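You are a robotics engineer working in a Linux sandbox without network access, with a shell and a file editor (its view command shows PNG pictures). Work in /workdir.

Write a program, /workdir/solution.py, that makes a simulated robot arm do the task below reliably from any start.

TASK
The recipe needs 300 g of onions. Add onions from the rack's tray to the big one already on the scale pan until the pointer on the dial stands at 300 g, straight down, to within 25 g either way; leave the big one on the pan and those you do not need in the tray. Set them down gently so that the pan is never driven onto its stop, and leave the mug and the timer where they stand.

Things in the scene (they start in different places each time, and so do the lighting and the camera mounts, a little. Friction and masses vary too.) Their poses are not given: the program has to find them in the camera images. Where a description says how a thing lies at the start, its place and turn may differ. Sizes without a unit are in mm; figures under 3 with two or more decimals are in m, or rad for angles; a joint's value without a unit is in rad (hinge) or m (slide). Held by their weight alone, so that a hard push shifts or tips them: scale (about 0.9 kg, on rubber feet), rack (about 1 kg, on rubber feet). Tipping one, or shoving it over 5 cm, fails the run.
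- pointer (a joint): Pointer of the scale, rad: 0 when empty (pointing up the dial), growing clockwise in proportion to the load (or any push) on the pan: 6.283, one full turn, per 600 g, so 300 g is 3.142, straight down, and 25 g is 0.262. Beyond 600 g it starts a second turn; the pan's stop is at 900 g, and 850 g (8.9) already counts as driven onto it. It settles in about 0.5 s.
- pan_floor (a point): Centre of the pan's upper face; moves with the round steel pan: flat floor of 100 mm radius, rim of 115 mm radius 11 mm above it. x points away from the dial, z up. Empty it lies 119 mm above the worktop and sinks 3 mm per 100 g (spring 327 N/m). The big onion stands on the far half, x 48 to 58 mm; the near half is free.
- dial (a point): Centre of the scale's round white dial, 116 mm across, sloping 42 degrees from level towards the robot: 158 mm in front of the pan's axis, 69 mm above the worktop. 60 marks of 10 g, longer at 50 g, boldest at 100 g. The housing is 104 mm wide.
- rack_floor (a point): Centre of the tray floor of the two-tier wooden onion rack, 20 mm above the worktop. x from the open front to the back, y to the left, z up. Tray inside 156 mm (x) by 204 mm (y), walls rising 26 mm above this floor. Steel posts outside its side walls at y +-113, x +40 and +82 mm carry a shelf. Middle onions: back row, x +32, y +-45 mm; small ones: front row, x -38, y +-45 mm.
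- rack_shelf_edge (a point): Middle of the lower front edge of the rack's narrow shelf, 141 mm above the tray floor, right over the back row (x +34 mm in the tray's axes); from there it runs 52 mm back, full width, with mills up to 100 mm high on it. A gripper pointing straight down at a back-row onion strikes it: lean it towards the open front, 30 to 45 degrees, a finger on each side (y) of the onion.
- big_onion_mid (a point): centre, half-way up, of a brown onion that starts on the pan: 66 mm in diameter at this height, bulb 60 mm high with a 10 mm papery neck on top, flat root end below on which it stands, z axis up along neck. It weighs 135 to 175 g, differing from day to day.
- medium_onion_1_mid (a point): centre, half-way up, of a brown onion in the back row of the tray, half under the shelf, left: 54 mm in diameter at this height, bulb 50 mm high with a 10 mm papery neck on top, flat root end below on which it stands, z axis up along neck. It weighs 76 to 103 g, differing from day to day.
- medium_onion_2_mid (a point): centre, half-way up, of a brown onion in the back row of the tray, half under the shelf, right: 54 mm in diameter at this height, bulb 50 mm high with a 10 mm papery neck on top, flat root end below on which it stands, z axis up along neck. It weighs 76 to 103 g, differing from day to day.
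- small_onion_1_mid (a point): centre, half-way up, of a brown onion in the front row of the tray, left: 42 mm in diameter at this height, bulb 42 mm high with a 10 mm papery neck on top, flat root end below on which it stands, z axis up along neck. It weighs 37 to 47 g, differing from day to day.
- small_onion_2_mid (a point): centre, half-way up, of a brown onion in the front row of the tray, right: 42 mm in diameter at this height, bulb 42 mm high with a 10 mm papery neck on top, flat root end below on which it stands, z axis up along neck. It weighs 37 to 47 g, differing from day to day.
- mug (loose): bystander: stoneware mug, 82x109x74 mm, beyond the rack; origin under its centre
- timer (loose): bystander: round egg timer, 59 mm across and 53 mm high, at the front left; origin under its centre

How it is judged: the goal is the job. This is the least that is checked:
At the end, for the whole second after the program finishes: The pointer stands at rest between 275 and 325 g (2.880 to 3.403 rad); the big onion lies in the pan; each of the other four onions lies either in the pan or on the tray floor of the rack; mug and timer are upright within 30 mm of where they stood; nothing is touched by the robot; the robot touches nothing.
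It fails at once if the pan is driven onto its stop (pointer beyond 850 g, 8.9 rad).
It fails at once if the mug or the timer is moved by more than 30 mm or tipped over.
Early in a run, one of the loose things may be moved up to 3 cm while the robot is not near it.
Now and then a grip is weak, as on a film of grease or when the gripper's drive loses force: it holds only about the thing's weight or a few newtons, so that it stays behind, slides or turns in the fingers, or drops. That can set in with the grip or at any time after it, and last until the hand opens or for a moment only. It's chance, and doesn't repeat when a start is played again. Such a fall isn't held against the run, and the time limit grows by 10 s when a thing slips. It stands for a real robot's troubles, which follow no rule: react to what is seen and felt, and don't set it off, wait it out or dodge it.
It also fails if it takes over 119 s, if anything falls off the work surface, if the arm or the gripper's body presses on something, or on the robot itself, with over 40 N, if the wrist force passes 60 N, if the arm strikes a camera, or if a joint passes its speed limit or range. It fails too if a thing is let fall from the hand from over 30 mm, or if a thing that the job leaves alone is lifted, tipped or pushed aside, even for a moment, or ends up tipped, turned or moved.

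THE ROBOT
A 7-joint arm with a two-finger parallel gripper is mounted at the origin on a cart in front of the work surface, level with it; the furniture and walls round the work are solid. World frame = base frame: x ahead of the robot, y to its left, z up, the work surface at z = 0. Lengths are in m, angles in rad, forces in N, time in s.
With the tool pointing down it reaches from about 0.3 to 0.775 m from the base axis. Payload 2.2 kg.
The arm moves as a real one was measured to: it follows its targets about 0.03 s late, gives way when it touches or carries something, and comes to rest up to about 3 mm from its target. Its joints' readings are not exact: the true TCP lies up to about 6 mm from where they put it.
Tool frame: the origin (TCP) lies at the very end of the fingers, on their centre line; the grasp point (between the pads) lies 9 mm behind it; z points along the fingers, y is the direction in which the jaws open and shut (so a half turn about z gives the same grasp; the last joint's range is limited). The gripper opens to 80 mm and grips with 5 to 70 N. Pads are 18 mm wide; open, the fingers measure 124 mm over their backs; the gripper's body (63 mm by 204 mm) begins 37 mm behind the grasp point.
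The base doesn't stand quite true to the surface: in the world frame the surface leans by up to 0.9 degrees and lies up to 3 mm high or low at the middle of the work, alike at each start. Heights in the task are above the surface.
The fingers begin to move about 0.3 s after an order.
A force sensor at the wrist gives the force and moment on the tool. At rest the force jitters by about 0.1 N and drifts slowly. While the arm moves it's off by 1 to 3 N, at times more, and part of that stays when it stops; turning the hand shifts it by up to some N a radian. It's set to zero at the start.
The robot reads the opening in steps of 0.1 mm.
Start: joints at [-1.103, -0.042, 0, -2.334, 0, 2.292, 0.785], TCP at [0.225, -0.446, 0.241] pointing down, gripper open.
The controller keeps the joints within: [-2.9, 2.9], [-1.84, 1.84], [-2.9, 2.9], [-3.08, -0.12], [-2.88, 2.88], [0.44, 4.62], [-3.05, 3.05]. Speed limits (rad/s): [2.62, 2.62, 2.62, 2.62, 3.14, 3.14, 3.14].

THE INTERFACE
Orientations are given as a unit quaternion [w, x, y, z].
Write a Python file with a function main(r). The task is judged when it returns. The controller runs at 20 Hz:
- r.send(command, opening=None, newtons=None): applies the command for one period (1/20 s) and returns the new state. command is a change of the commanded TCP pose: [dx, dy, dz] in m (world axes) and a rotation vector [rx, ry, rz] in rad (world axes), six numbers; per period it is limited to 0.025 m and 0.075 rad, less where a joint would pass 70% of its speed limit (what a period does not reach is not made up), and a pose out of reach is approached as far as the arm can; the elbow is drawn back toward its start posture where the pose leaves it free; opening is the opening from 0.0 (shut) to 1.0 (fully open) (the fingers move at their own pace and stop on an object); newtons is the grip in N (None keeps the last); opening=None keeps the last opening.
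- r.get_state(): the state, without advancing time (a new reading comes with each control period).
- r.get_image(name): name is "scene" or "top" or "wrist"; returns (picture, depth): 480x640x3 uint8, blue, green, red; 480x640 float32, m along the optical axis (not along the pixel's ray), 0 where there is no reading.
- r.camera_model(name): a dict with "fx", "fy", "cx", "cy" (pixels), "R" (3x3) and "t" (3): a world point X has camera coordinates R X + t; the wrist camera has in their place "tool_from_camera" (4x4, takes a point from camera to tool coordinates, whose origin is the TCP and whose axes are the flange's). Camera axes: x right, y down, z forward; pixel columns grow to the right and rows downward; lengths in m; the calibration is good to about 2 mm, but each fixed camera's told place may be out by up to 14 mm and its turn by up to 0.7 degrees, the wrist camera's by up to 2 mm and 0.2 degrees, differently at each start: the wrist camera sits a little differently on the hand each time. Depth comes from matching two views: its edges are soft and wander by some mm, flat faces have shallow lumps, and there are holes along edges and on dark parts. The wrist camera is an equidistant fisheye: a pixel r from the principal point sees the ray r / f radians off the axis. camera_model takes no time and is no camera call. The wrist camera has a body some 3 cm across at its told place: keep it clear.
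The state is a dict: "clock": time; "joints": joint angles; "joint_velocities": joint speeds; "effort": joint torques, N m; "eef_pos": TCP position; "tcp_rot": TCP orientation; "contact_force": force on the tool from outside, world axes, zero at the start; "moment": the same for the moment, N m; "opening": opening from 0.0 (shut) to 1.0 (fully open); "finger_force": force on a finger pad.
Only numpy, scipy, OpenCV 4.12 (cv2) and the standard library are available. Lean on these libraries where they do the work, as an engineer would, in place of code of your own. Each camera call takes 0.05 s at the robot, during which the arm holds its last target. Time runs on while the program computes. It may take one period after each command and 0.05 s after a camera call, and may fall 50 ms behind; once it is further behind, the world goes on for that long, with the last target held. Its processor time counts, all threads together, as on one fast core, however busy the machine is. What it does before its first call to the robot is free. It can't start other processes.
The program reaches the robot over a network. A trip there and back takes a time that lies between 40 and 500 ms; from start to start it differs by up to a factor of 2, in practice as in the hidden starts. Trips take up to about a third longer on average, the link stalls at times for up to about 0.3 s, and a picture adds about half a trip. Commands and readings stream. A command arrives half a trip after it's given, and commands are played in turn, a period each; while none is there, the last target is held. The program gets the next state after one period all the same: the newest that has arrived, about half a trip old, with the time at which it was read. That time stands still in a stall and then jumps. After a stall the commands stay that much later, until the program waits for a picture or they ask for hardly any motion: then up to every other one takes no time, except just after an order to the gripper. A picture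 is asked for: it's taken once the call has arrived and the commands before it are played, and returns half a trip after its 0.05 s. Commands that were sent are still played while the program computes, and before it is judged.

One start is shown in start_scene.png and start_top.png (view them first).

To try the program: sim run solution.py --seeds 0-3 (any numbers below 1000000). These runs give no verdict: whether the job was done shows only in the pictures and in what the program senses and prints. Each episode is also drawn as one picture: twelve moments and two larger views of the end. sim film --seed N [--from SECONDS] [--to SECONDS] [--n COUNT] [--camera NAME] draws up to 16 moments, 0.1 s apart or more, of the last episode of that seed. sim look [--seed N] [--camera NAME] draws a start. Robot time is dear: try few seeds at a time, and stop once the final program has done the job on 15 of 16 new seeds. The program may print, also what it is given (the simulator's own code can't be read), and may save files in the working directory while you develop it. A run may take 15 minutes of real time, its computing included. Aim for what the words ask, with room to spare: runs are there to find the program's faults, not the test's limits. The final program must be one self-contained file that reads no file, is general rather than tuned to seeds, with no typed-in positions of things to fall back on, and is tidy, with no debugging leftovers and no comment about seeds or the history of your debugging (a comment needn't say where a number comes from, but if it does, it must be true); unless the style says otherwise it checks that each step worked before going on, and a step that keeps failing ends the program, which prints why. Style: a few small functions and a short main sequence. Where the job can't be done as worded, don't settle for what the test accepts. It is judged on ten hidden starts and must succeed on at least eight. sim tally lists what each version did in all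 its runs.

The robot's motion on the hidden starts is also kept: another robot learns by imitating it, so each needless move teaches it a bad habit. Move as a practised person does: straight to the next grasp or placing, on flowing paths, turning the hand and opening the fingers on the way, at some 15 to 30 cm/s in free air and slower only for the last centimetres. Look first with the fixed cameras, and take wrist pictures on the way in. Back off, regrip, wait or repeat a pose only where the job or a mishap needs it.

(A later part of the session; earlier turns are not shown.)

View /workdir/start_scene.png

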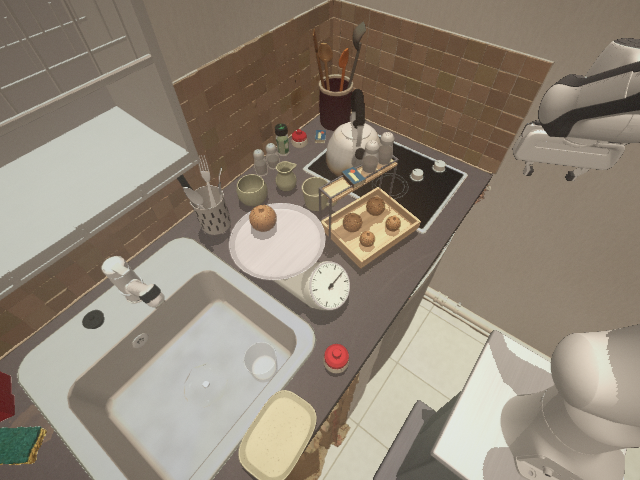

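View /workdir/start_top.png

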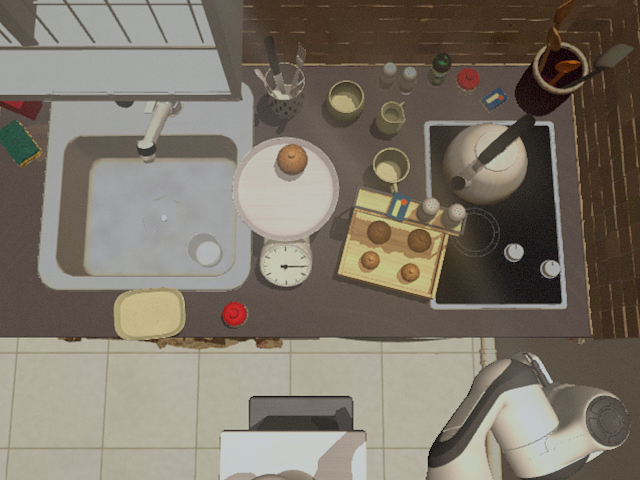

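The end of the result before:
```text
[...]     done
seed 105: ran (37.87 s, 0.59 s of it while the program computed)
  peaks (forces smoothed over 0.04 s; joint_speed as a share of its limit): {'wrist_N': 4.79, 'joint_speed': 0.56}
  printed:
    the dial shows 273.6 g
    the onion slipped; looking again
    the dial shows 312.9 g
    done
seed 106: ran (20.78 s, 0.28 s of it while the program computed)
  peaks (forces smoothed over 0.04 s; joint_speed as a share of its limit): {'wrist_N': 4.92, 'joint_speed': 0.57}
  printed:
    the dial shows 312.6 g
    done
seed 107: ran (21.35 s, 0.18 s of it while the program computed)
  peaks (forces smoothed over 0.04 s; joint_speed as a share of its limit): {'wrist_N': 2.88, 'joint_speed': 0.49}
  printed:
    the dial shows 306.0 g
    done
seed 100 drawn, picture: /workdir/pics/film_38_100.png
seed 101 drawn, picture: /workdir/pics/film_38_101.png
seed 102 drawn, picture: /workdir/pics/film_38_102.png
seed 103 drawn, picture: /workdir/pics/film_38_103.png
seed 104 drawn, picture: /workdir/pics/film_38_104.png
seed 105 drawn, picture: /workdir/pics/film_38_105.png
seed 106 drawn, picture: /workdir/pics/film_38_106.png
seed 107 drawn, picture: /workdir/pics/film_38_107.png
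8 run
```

```bash
cd /workdir; cat > ends.py <<'E'
import sys,glob,cv2,numpy as np
o=[]
for s in range(int(sys.argv[1]),int(sys.argv[2])+1):
    im=cv2.imread(sorted(glob.glob(f'pics/film_*_{s}.png'))[-1])[675:]
    a=np.hstack([im[40:360,0:480],im[60:380,770:1090]]);cv2.putText(a,str(s),(5,25),0,.8,(0,255,0),2);o.append(a)
cv2.imwrite('v.png',np.vstack([np.hstack(o[i:i+2]) for i in range(0,len(o),2)]))
E
python3 ends.py 100 107; sim film --seed 105 --from 21.5 --to 30.5 --n 16 --camera wrist
```

View /workdir/v.png

```text
picture: /workdir/pics/part_1_105.png
```

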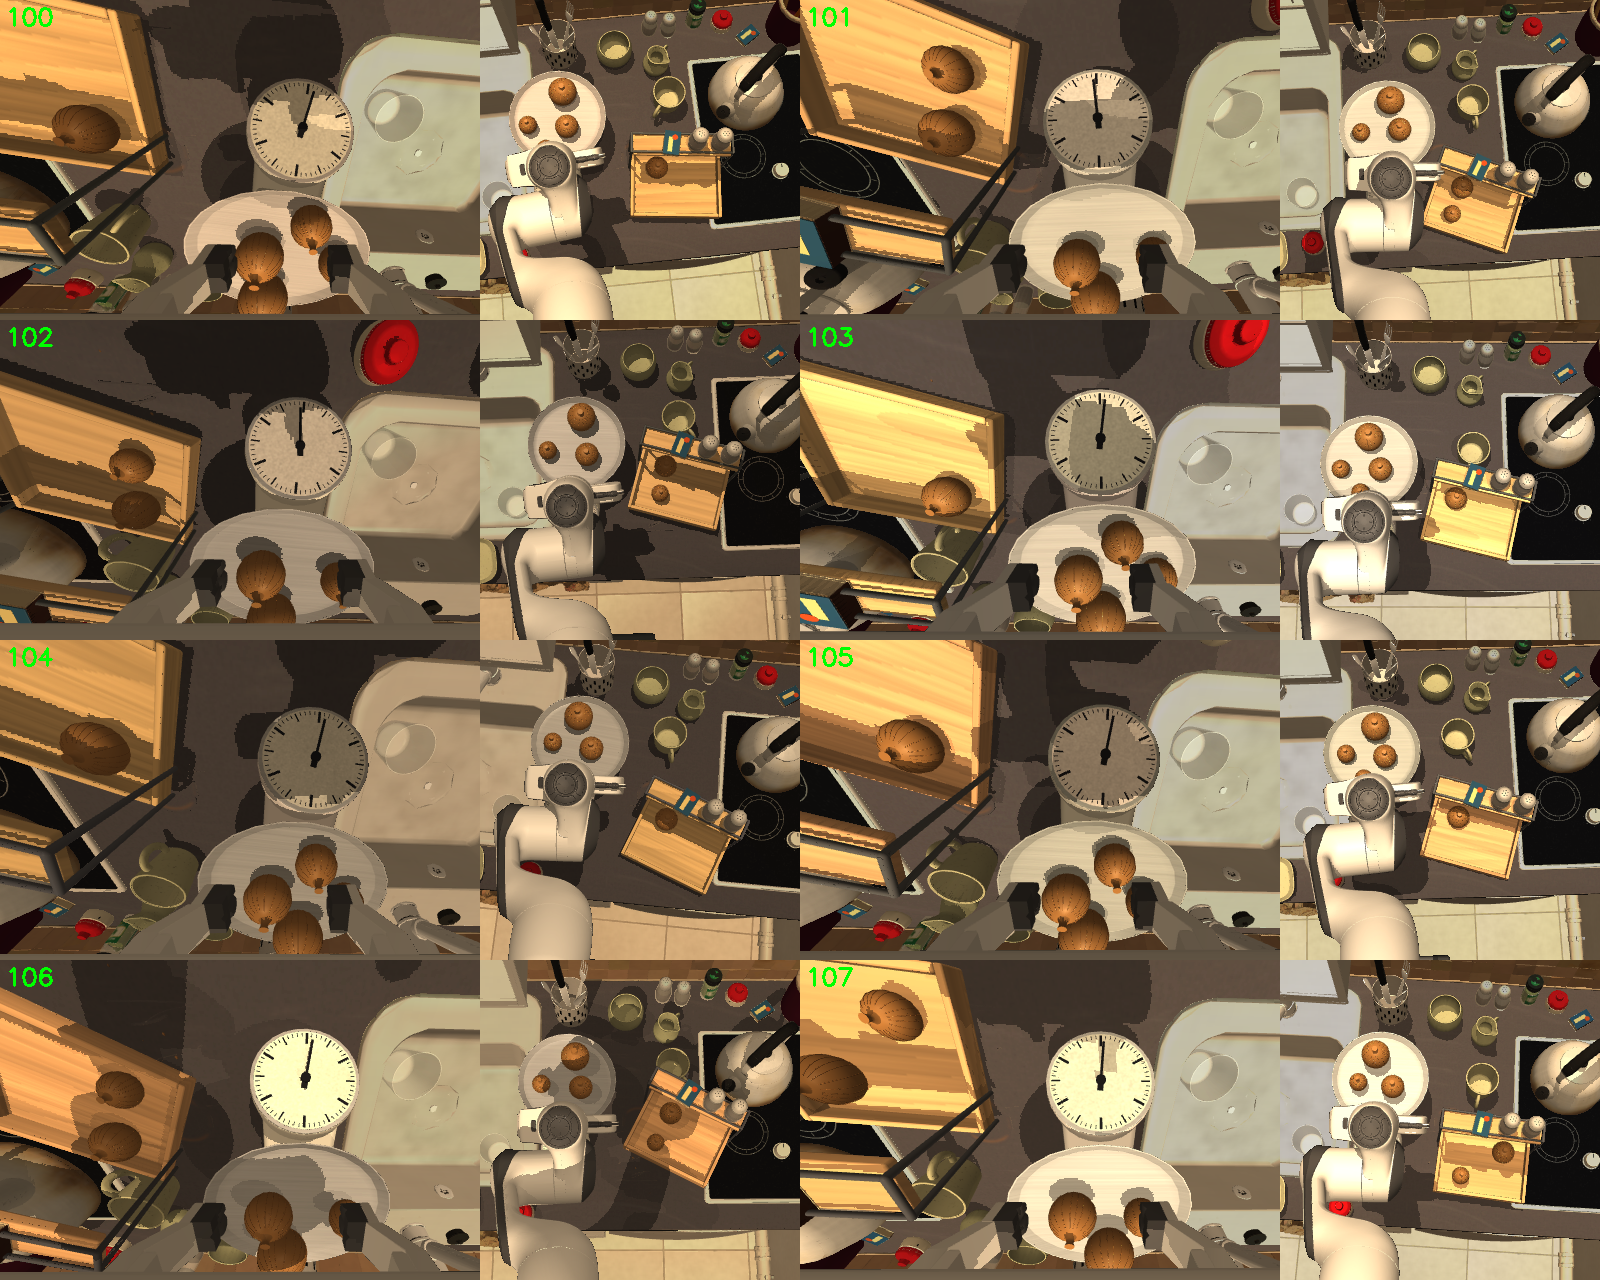

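View /workdir/pics/part_1_105.png

```bash
cd /workdir; sim film --seed 100 --from 22 --to 28 --n 16 --camera wrist; cp pics/part_*_100.png v2.png
```

View /workdir/v2.png

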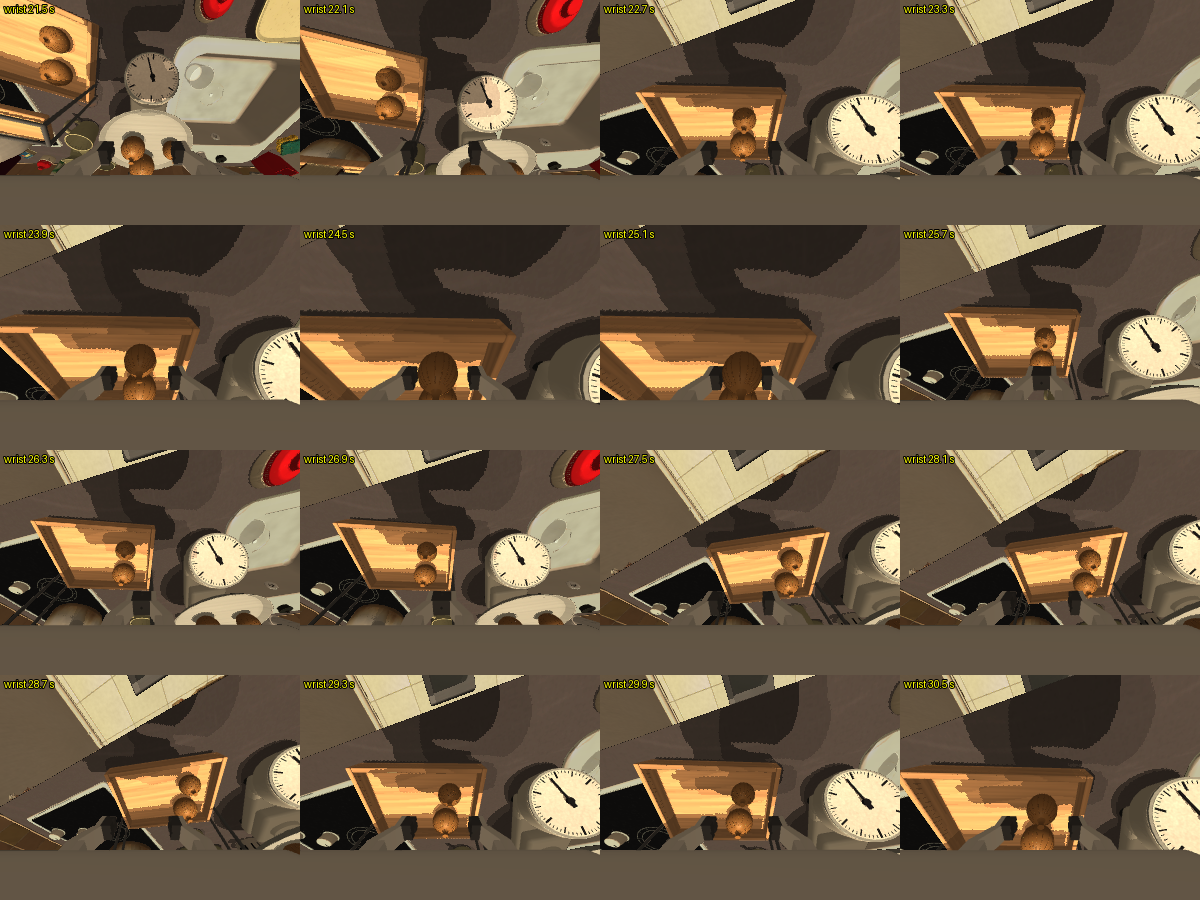

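```text
picture: /workdir/pics/part_2_100.png
```

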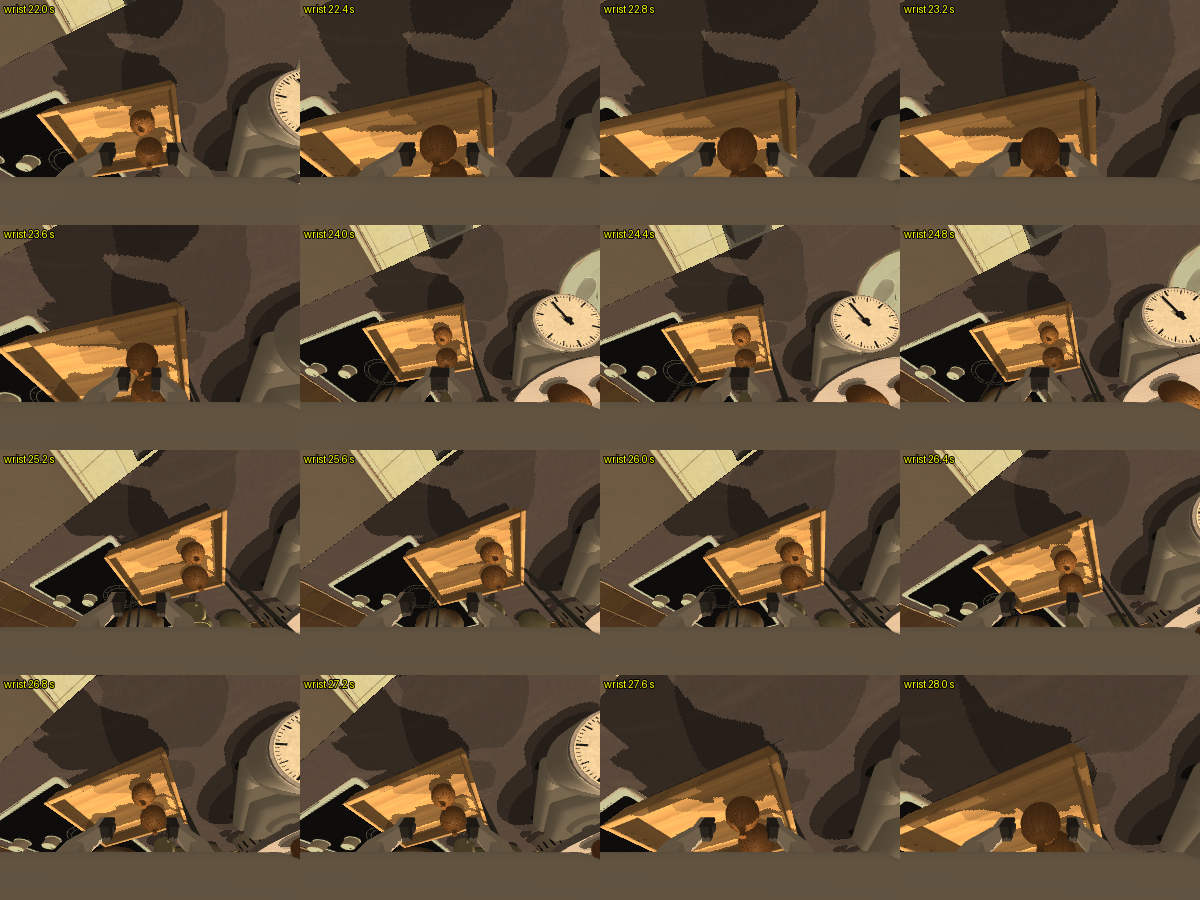

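```bash
cd /workdir; sim run solution.py --seeds 108-115 | grep -v drawn; python3 ends.py 108 115
```

View /workdir/v.png

```text
seed 108: ran (21.95 s, 0.42 s of it while the program computed)
  peaks (forces smoothed over 0.04 s; joint_speed as a share of its limit): {'wrist_N': 2.9, 'joint_speed': 0.5}
  printed:
    the dial shows 298.3 g
    done
seed 109: ran (30.91 s, 0.29 s of it while the program computed)
  peaks (forces smoothed over 0.04 s; joint_speed as a share of its limit): {'wrist_N': 4.14, 'joint_speed': 0.57}
  printed:
    the dial shows 267.3 g
    the dial shows 303.9 g
    done
seed 110: ran (27.77 s, 0.46 s of it while the program computed)
  peaks (forces smoothed over 0.04 s; joint_speed as a share of its limit): {'wrist_N': 3.0, 'joint_speed': 0.5}
  printed:
    the onion slipped; looking again
    the dial shows 292.3 g
    done
seed 111: ran (28.7 s, 0.38 s of it while the program computed)
  peaks (forces smoothed over 0.04 s; joint_speed as a share of its limit): {'wrist_N': 3.69, 'joint_speed': 0.5}
  printed:
    the dial shows 264.8 g
    the dial shows 309.5 g
    done
seed 112: ran (20.47 s, 0.3 s of it while the program computed)
  peaks (forces smoothed over 0.04 s; joint_speed as a share of its limit): {'wrist_N': 6.34, 'joint_speed': 0.55}
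  printed:
    the dial shows 291.9 g
    done
seed 113: ran (21.05 s, 0.29 s of it while the program computed)
  peaks (forces smoothed over 0.04 s; joint_speed as a share of its limit): {'wrist_N': 4.8, 'joint_speed': 0.59}
  printed:
    the dial shows 308.5 g
    done
seed 114: ran (28.42 s, 0.41 s of it while the program computed)
  peaks (forces smoothed over 0.04 s; joint_speed as a share of its limit): {'wrist_N': 3.71, 'joint_speed': 0.54}
  printed:
    the dial shows 270.1 g
    the dial shows 306.5 g
    done
seed 115: ran (29.03 s, 0.36 s of it while the program computed)
  peaks (forces smoothed over 0.04 s; joint_speed as a share of its limit): {'wrist_N': 3.01, 'joint_speed': 0.52}
  printed:
    the dial shows 271.7 g
    the dial shows 316.0 g
    done
8 run
```

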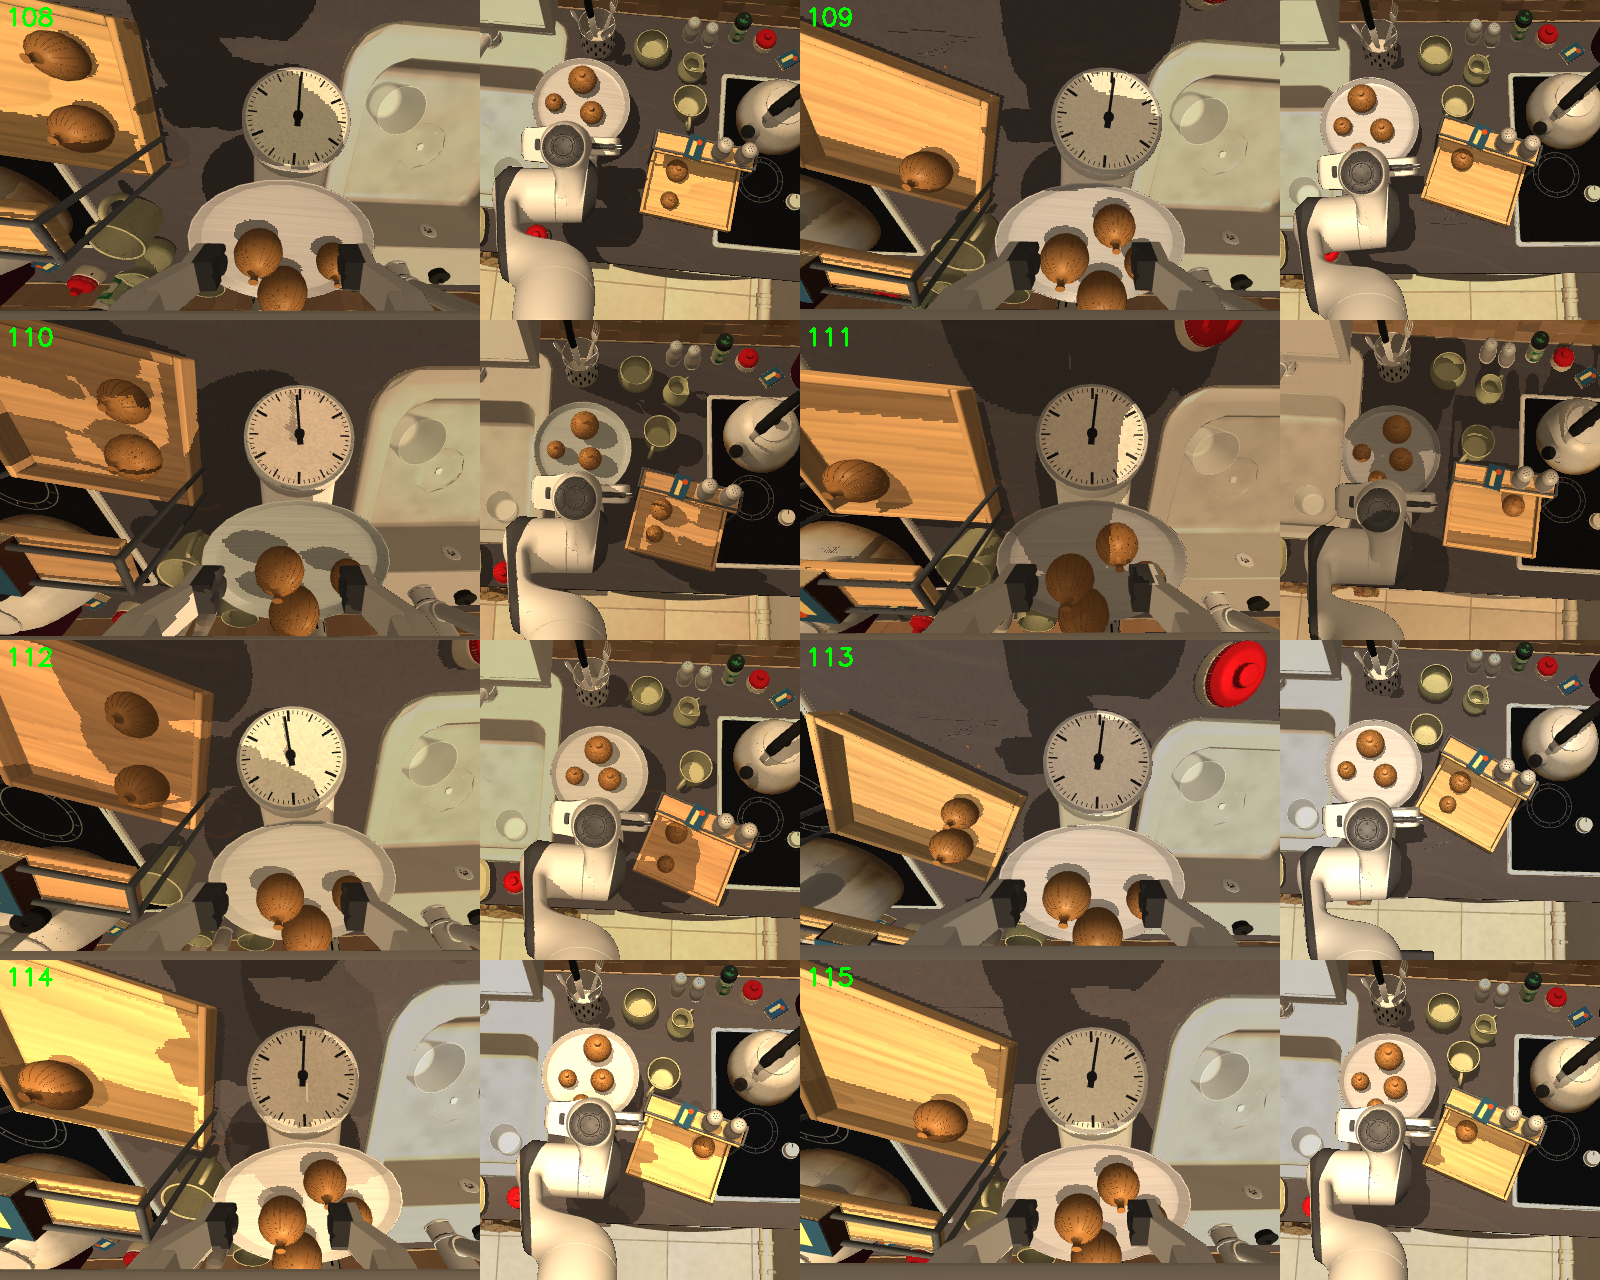

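```bash
cd /workdir; sim film --seed 112 --from 15.6 --to 18.0 --n 16 --camera scene; cp pics/part_*_112.png v2.png; sim tally | tail -25; grep -nE "DBG|seed|pickle|open\(" solution.py; wc -l solution.py
```

View /workdir/v2.png

```bash
cd /workdir; cp $(ls pics/film_*_112.png) v3.png
```

View /workdir/v3.png

```text
picture: /workdir/pics/part_3_112.png
version 1, cap.py: 12 runs, on seeds 0-11; peak wrist force 0 N, highest fall 0 mm, largest shift of a thing to be left alone 0 mm
version 2, cap2.py: 3 runs, on seeds 0-2; peak wrist force 2 N, highest fall 0 mm, largest shift of a thing to be left alone 0 mm
version 3, dev.py: 2 runs, on seeds 0-1; peak wrist force 3 N, highest fall 1 mm, largest shift of a thing to be left alone 0 mm
version 4, dev.py: 4 runs, on seeds 2-5; peak wrist force 6 N, highest fall 0 mm, largest shift of a thing to be left alone 0 mm
version 5, ia.py: 1 runs, on seeds 6; peak wrist force 4 N, highest fall 7 mm, largest shift of a thing to be left alone 0 mm
version 6, ib.py: 1 runs, on seeds 7; peak wrist force 5 N, highest fall 84 mm, largest shift of a thing to be left alone 0 mm
version 7, ic.py: 1 runs, on seeds 8; peak wrist force 4 N, highest fall 22 mm, largest shift of a thing to be left alone 0 mm
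version 8, id.py: 1 runs, on seeds 9; peak wrist force 3 N, highest fall 29 mm, largest shift of a thing to be left alone 0 mm
version 9, ie.py: 1 runs, on seeds 10; peak wrist force 4 N, highest fall 1 mm, largest shift of a thing to be left alone 0 mm
version 10, ie2.py: 1 runs, on seeds 10; peak wrist force 3 N, highest fall 0 mm, largest shift of a thing to be left alone 0 mm
version 11, dev.py: 3 runs, on seeds 11-13; peak wrist force 5 N, highest fall 0 mm, largest shift of a thing to be left alone 0 mm
version 12, solution.py as it stands: 16 runs, on seeds 100-115; peak wrist force 6 N, highest fall 0 mm, largest shift of a thing to be left alone 0 mm
301:    tree, seeds, onions = cKDTree(votes), votes[::6], []
302:    support = tree.query_ball_point(seeds, 0.006, return_length=True) * area[::6]
304:        seed = seeds[support.argmax()]
305:        support[distance(seeds, seed) < 0.03] = 0
306:        members = tree.query_ball_point(seed, 0.011)
310:        free = robust_fit(lambda ball: distance(skin, ball) - ball[3], np.r_[seed, SMALL], 0.0005)
716 solution.py
```

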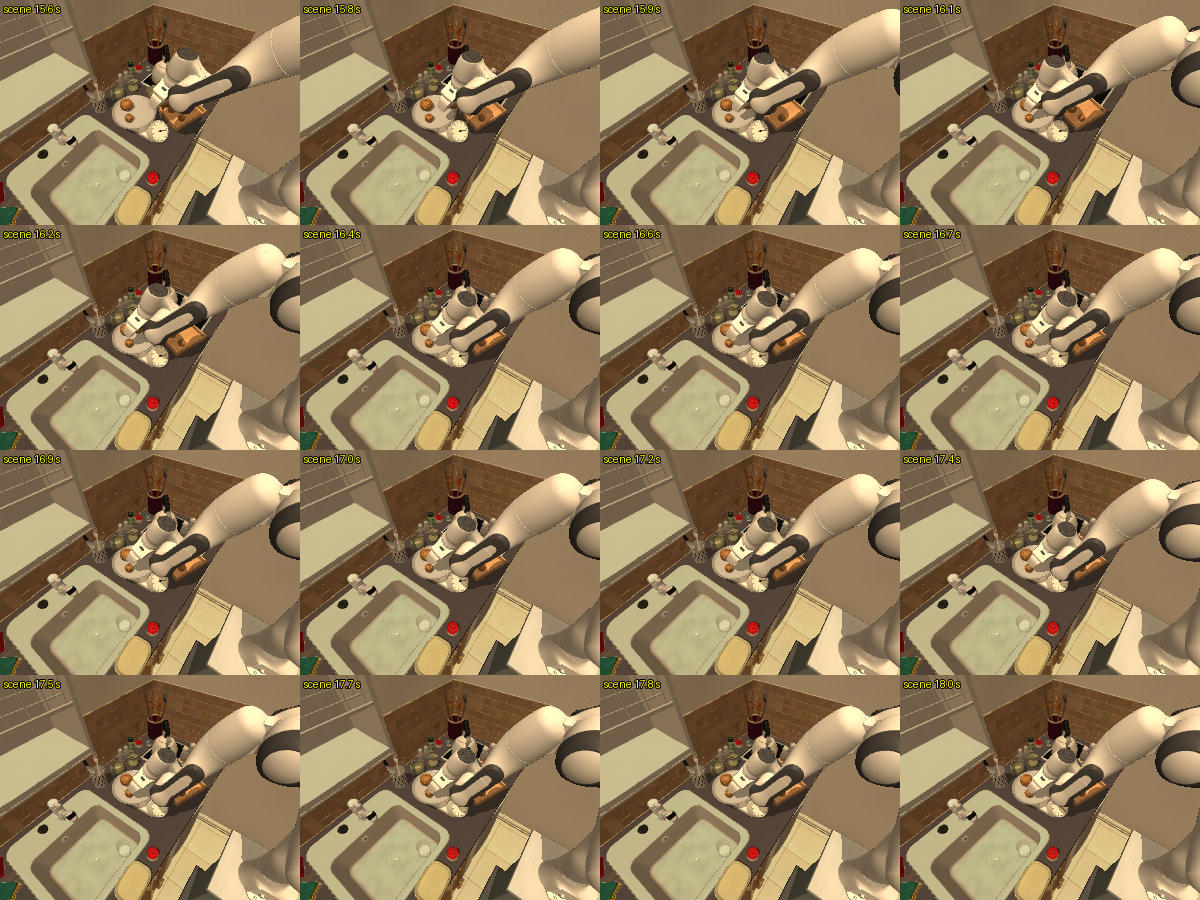

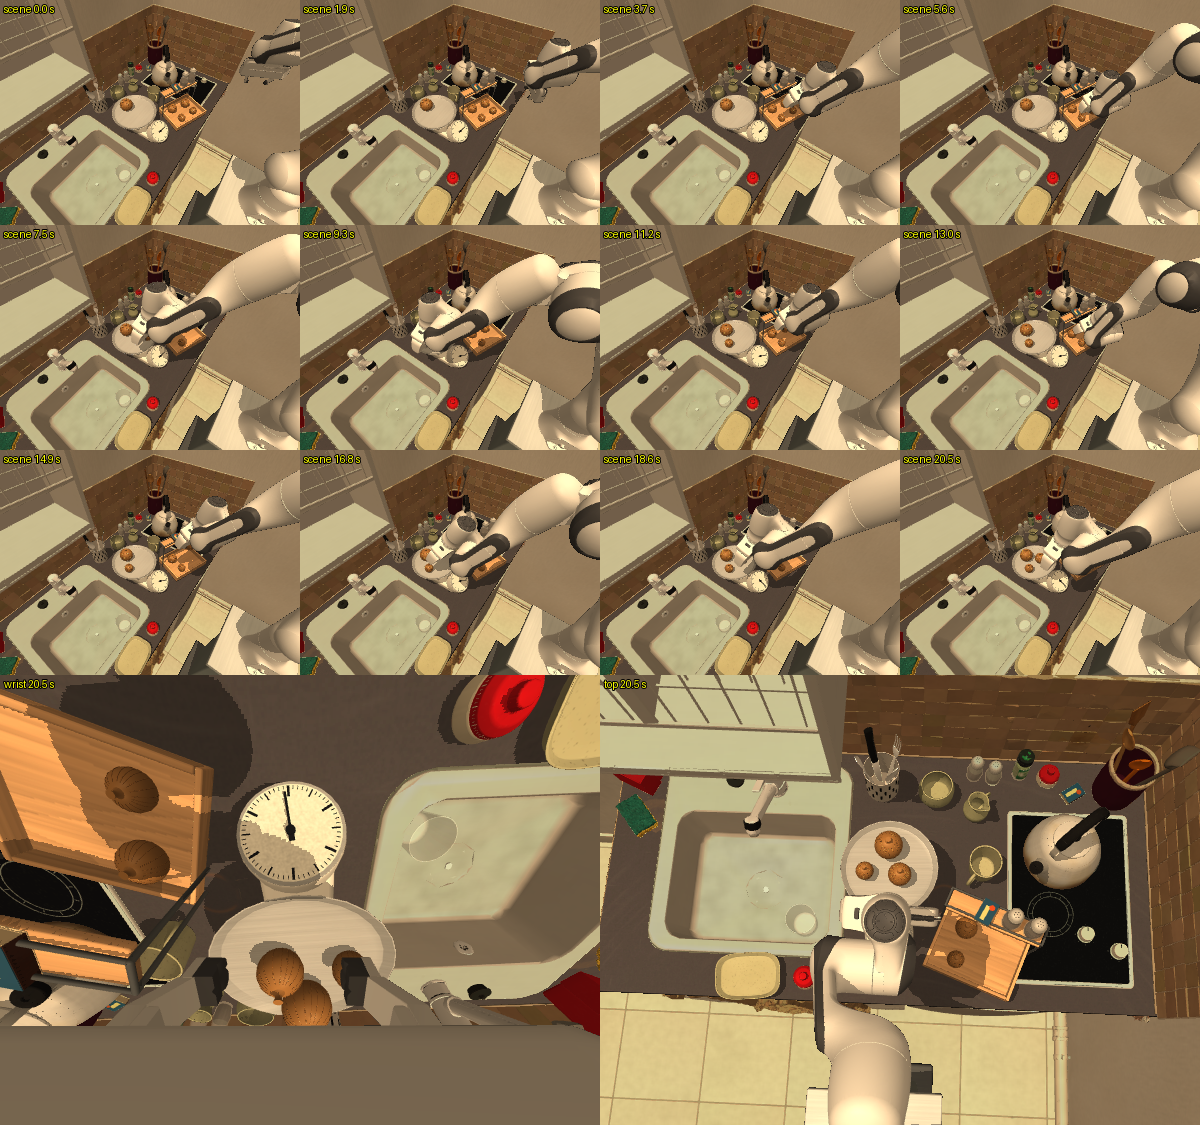

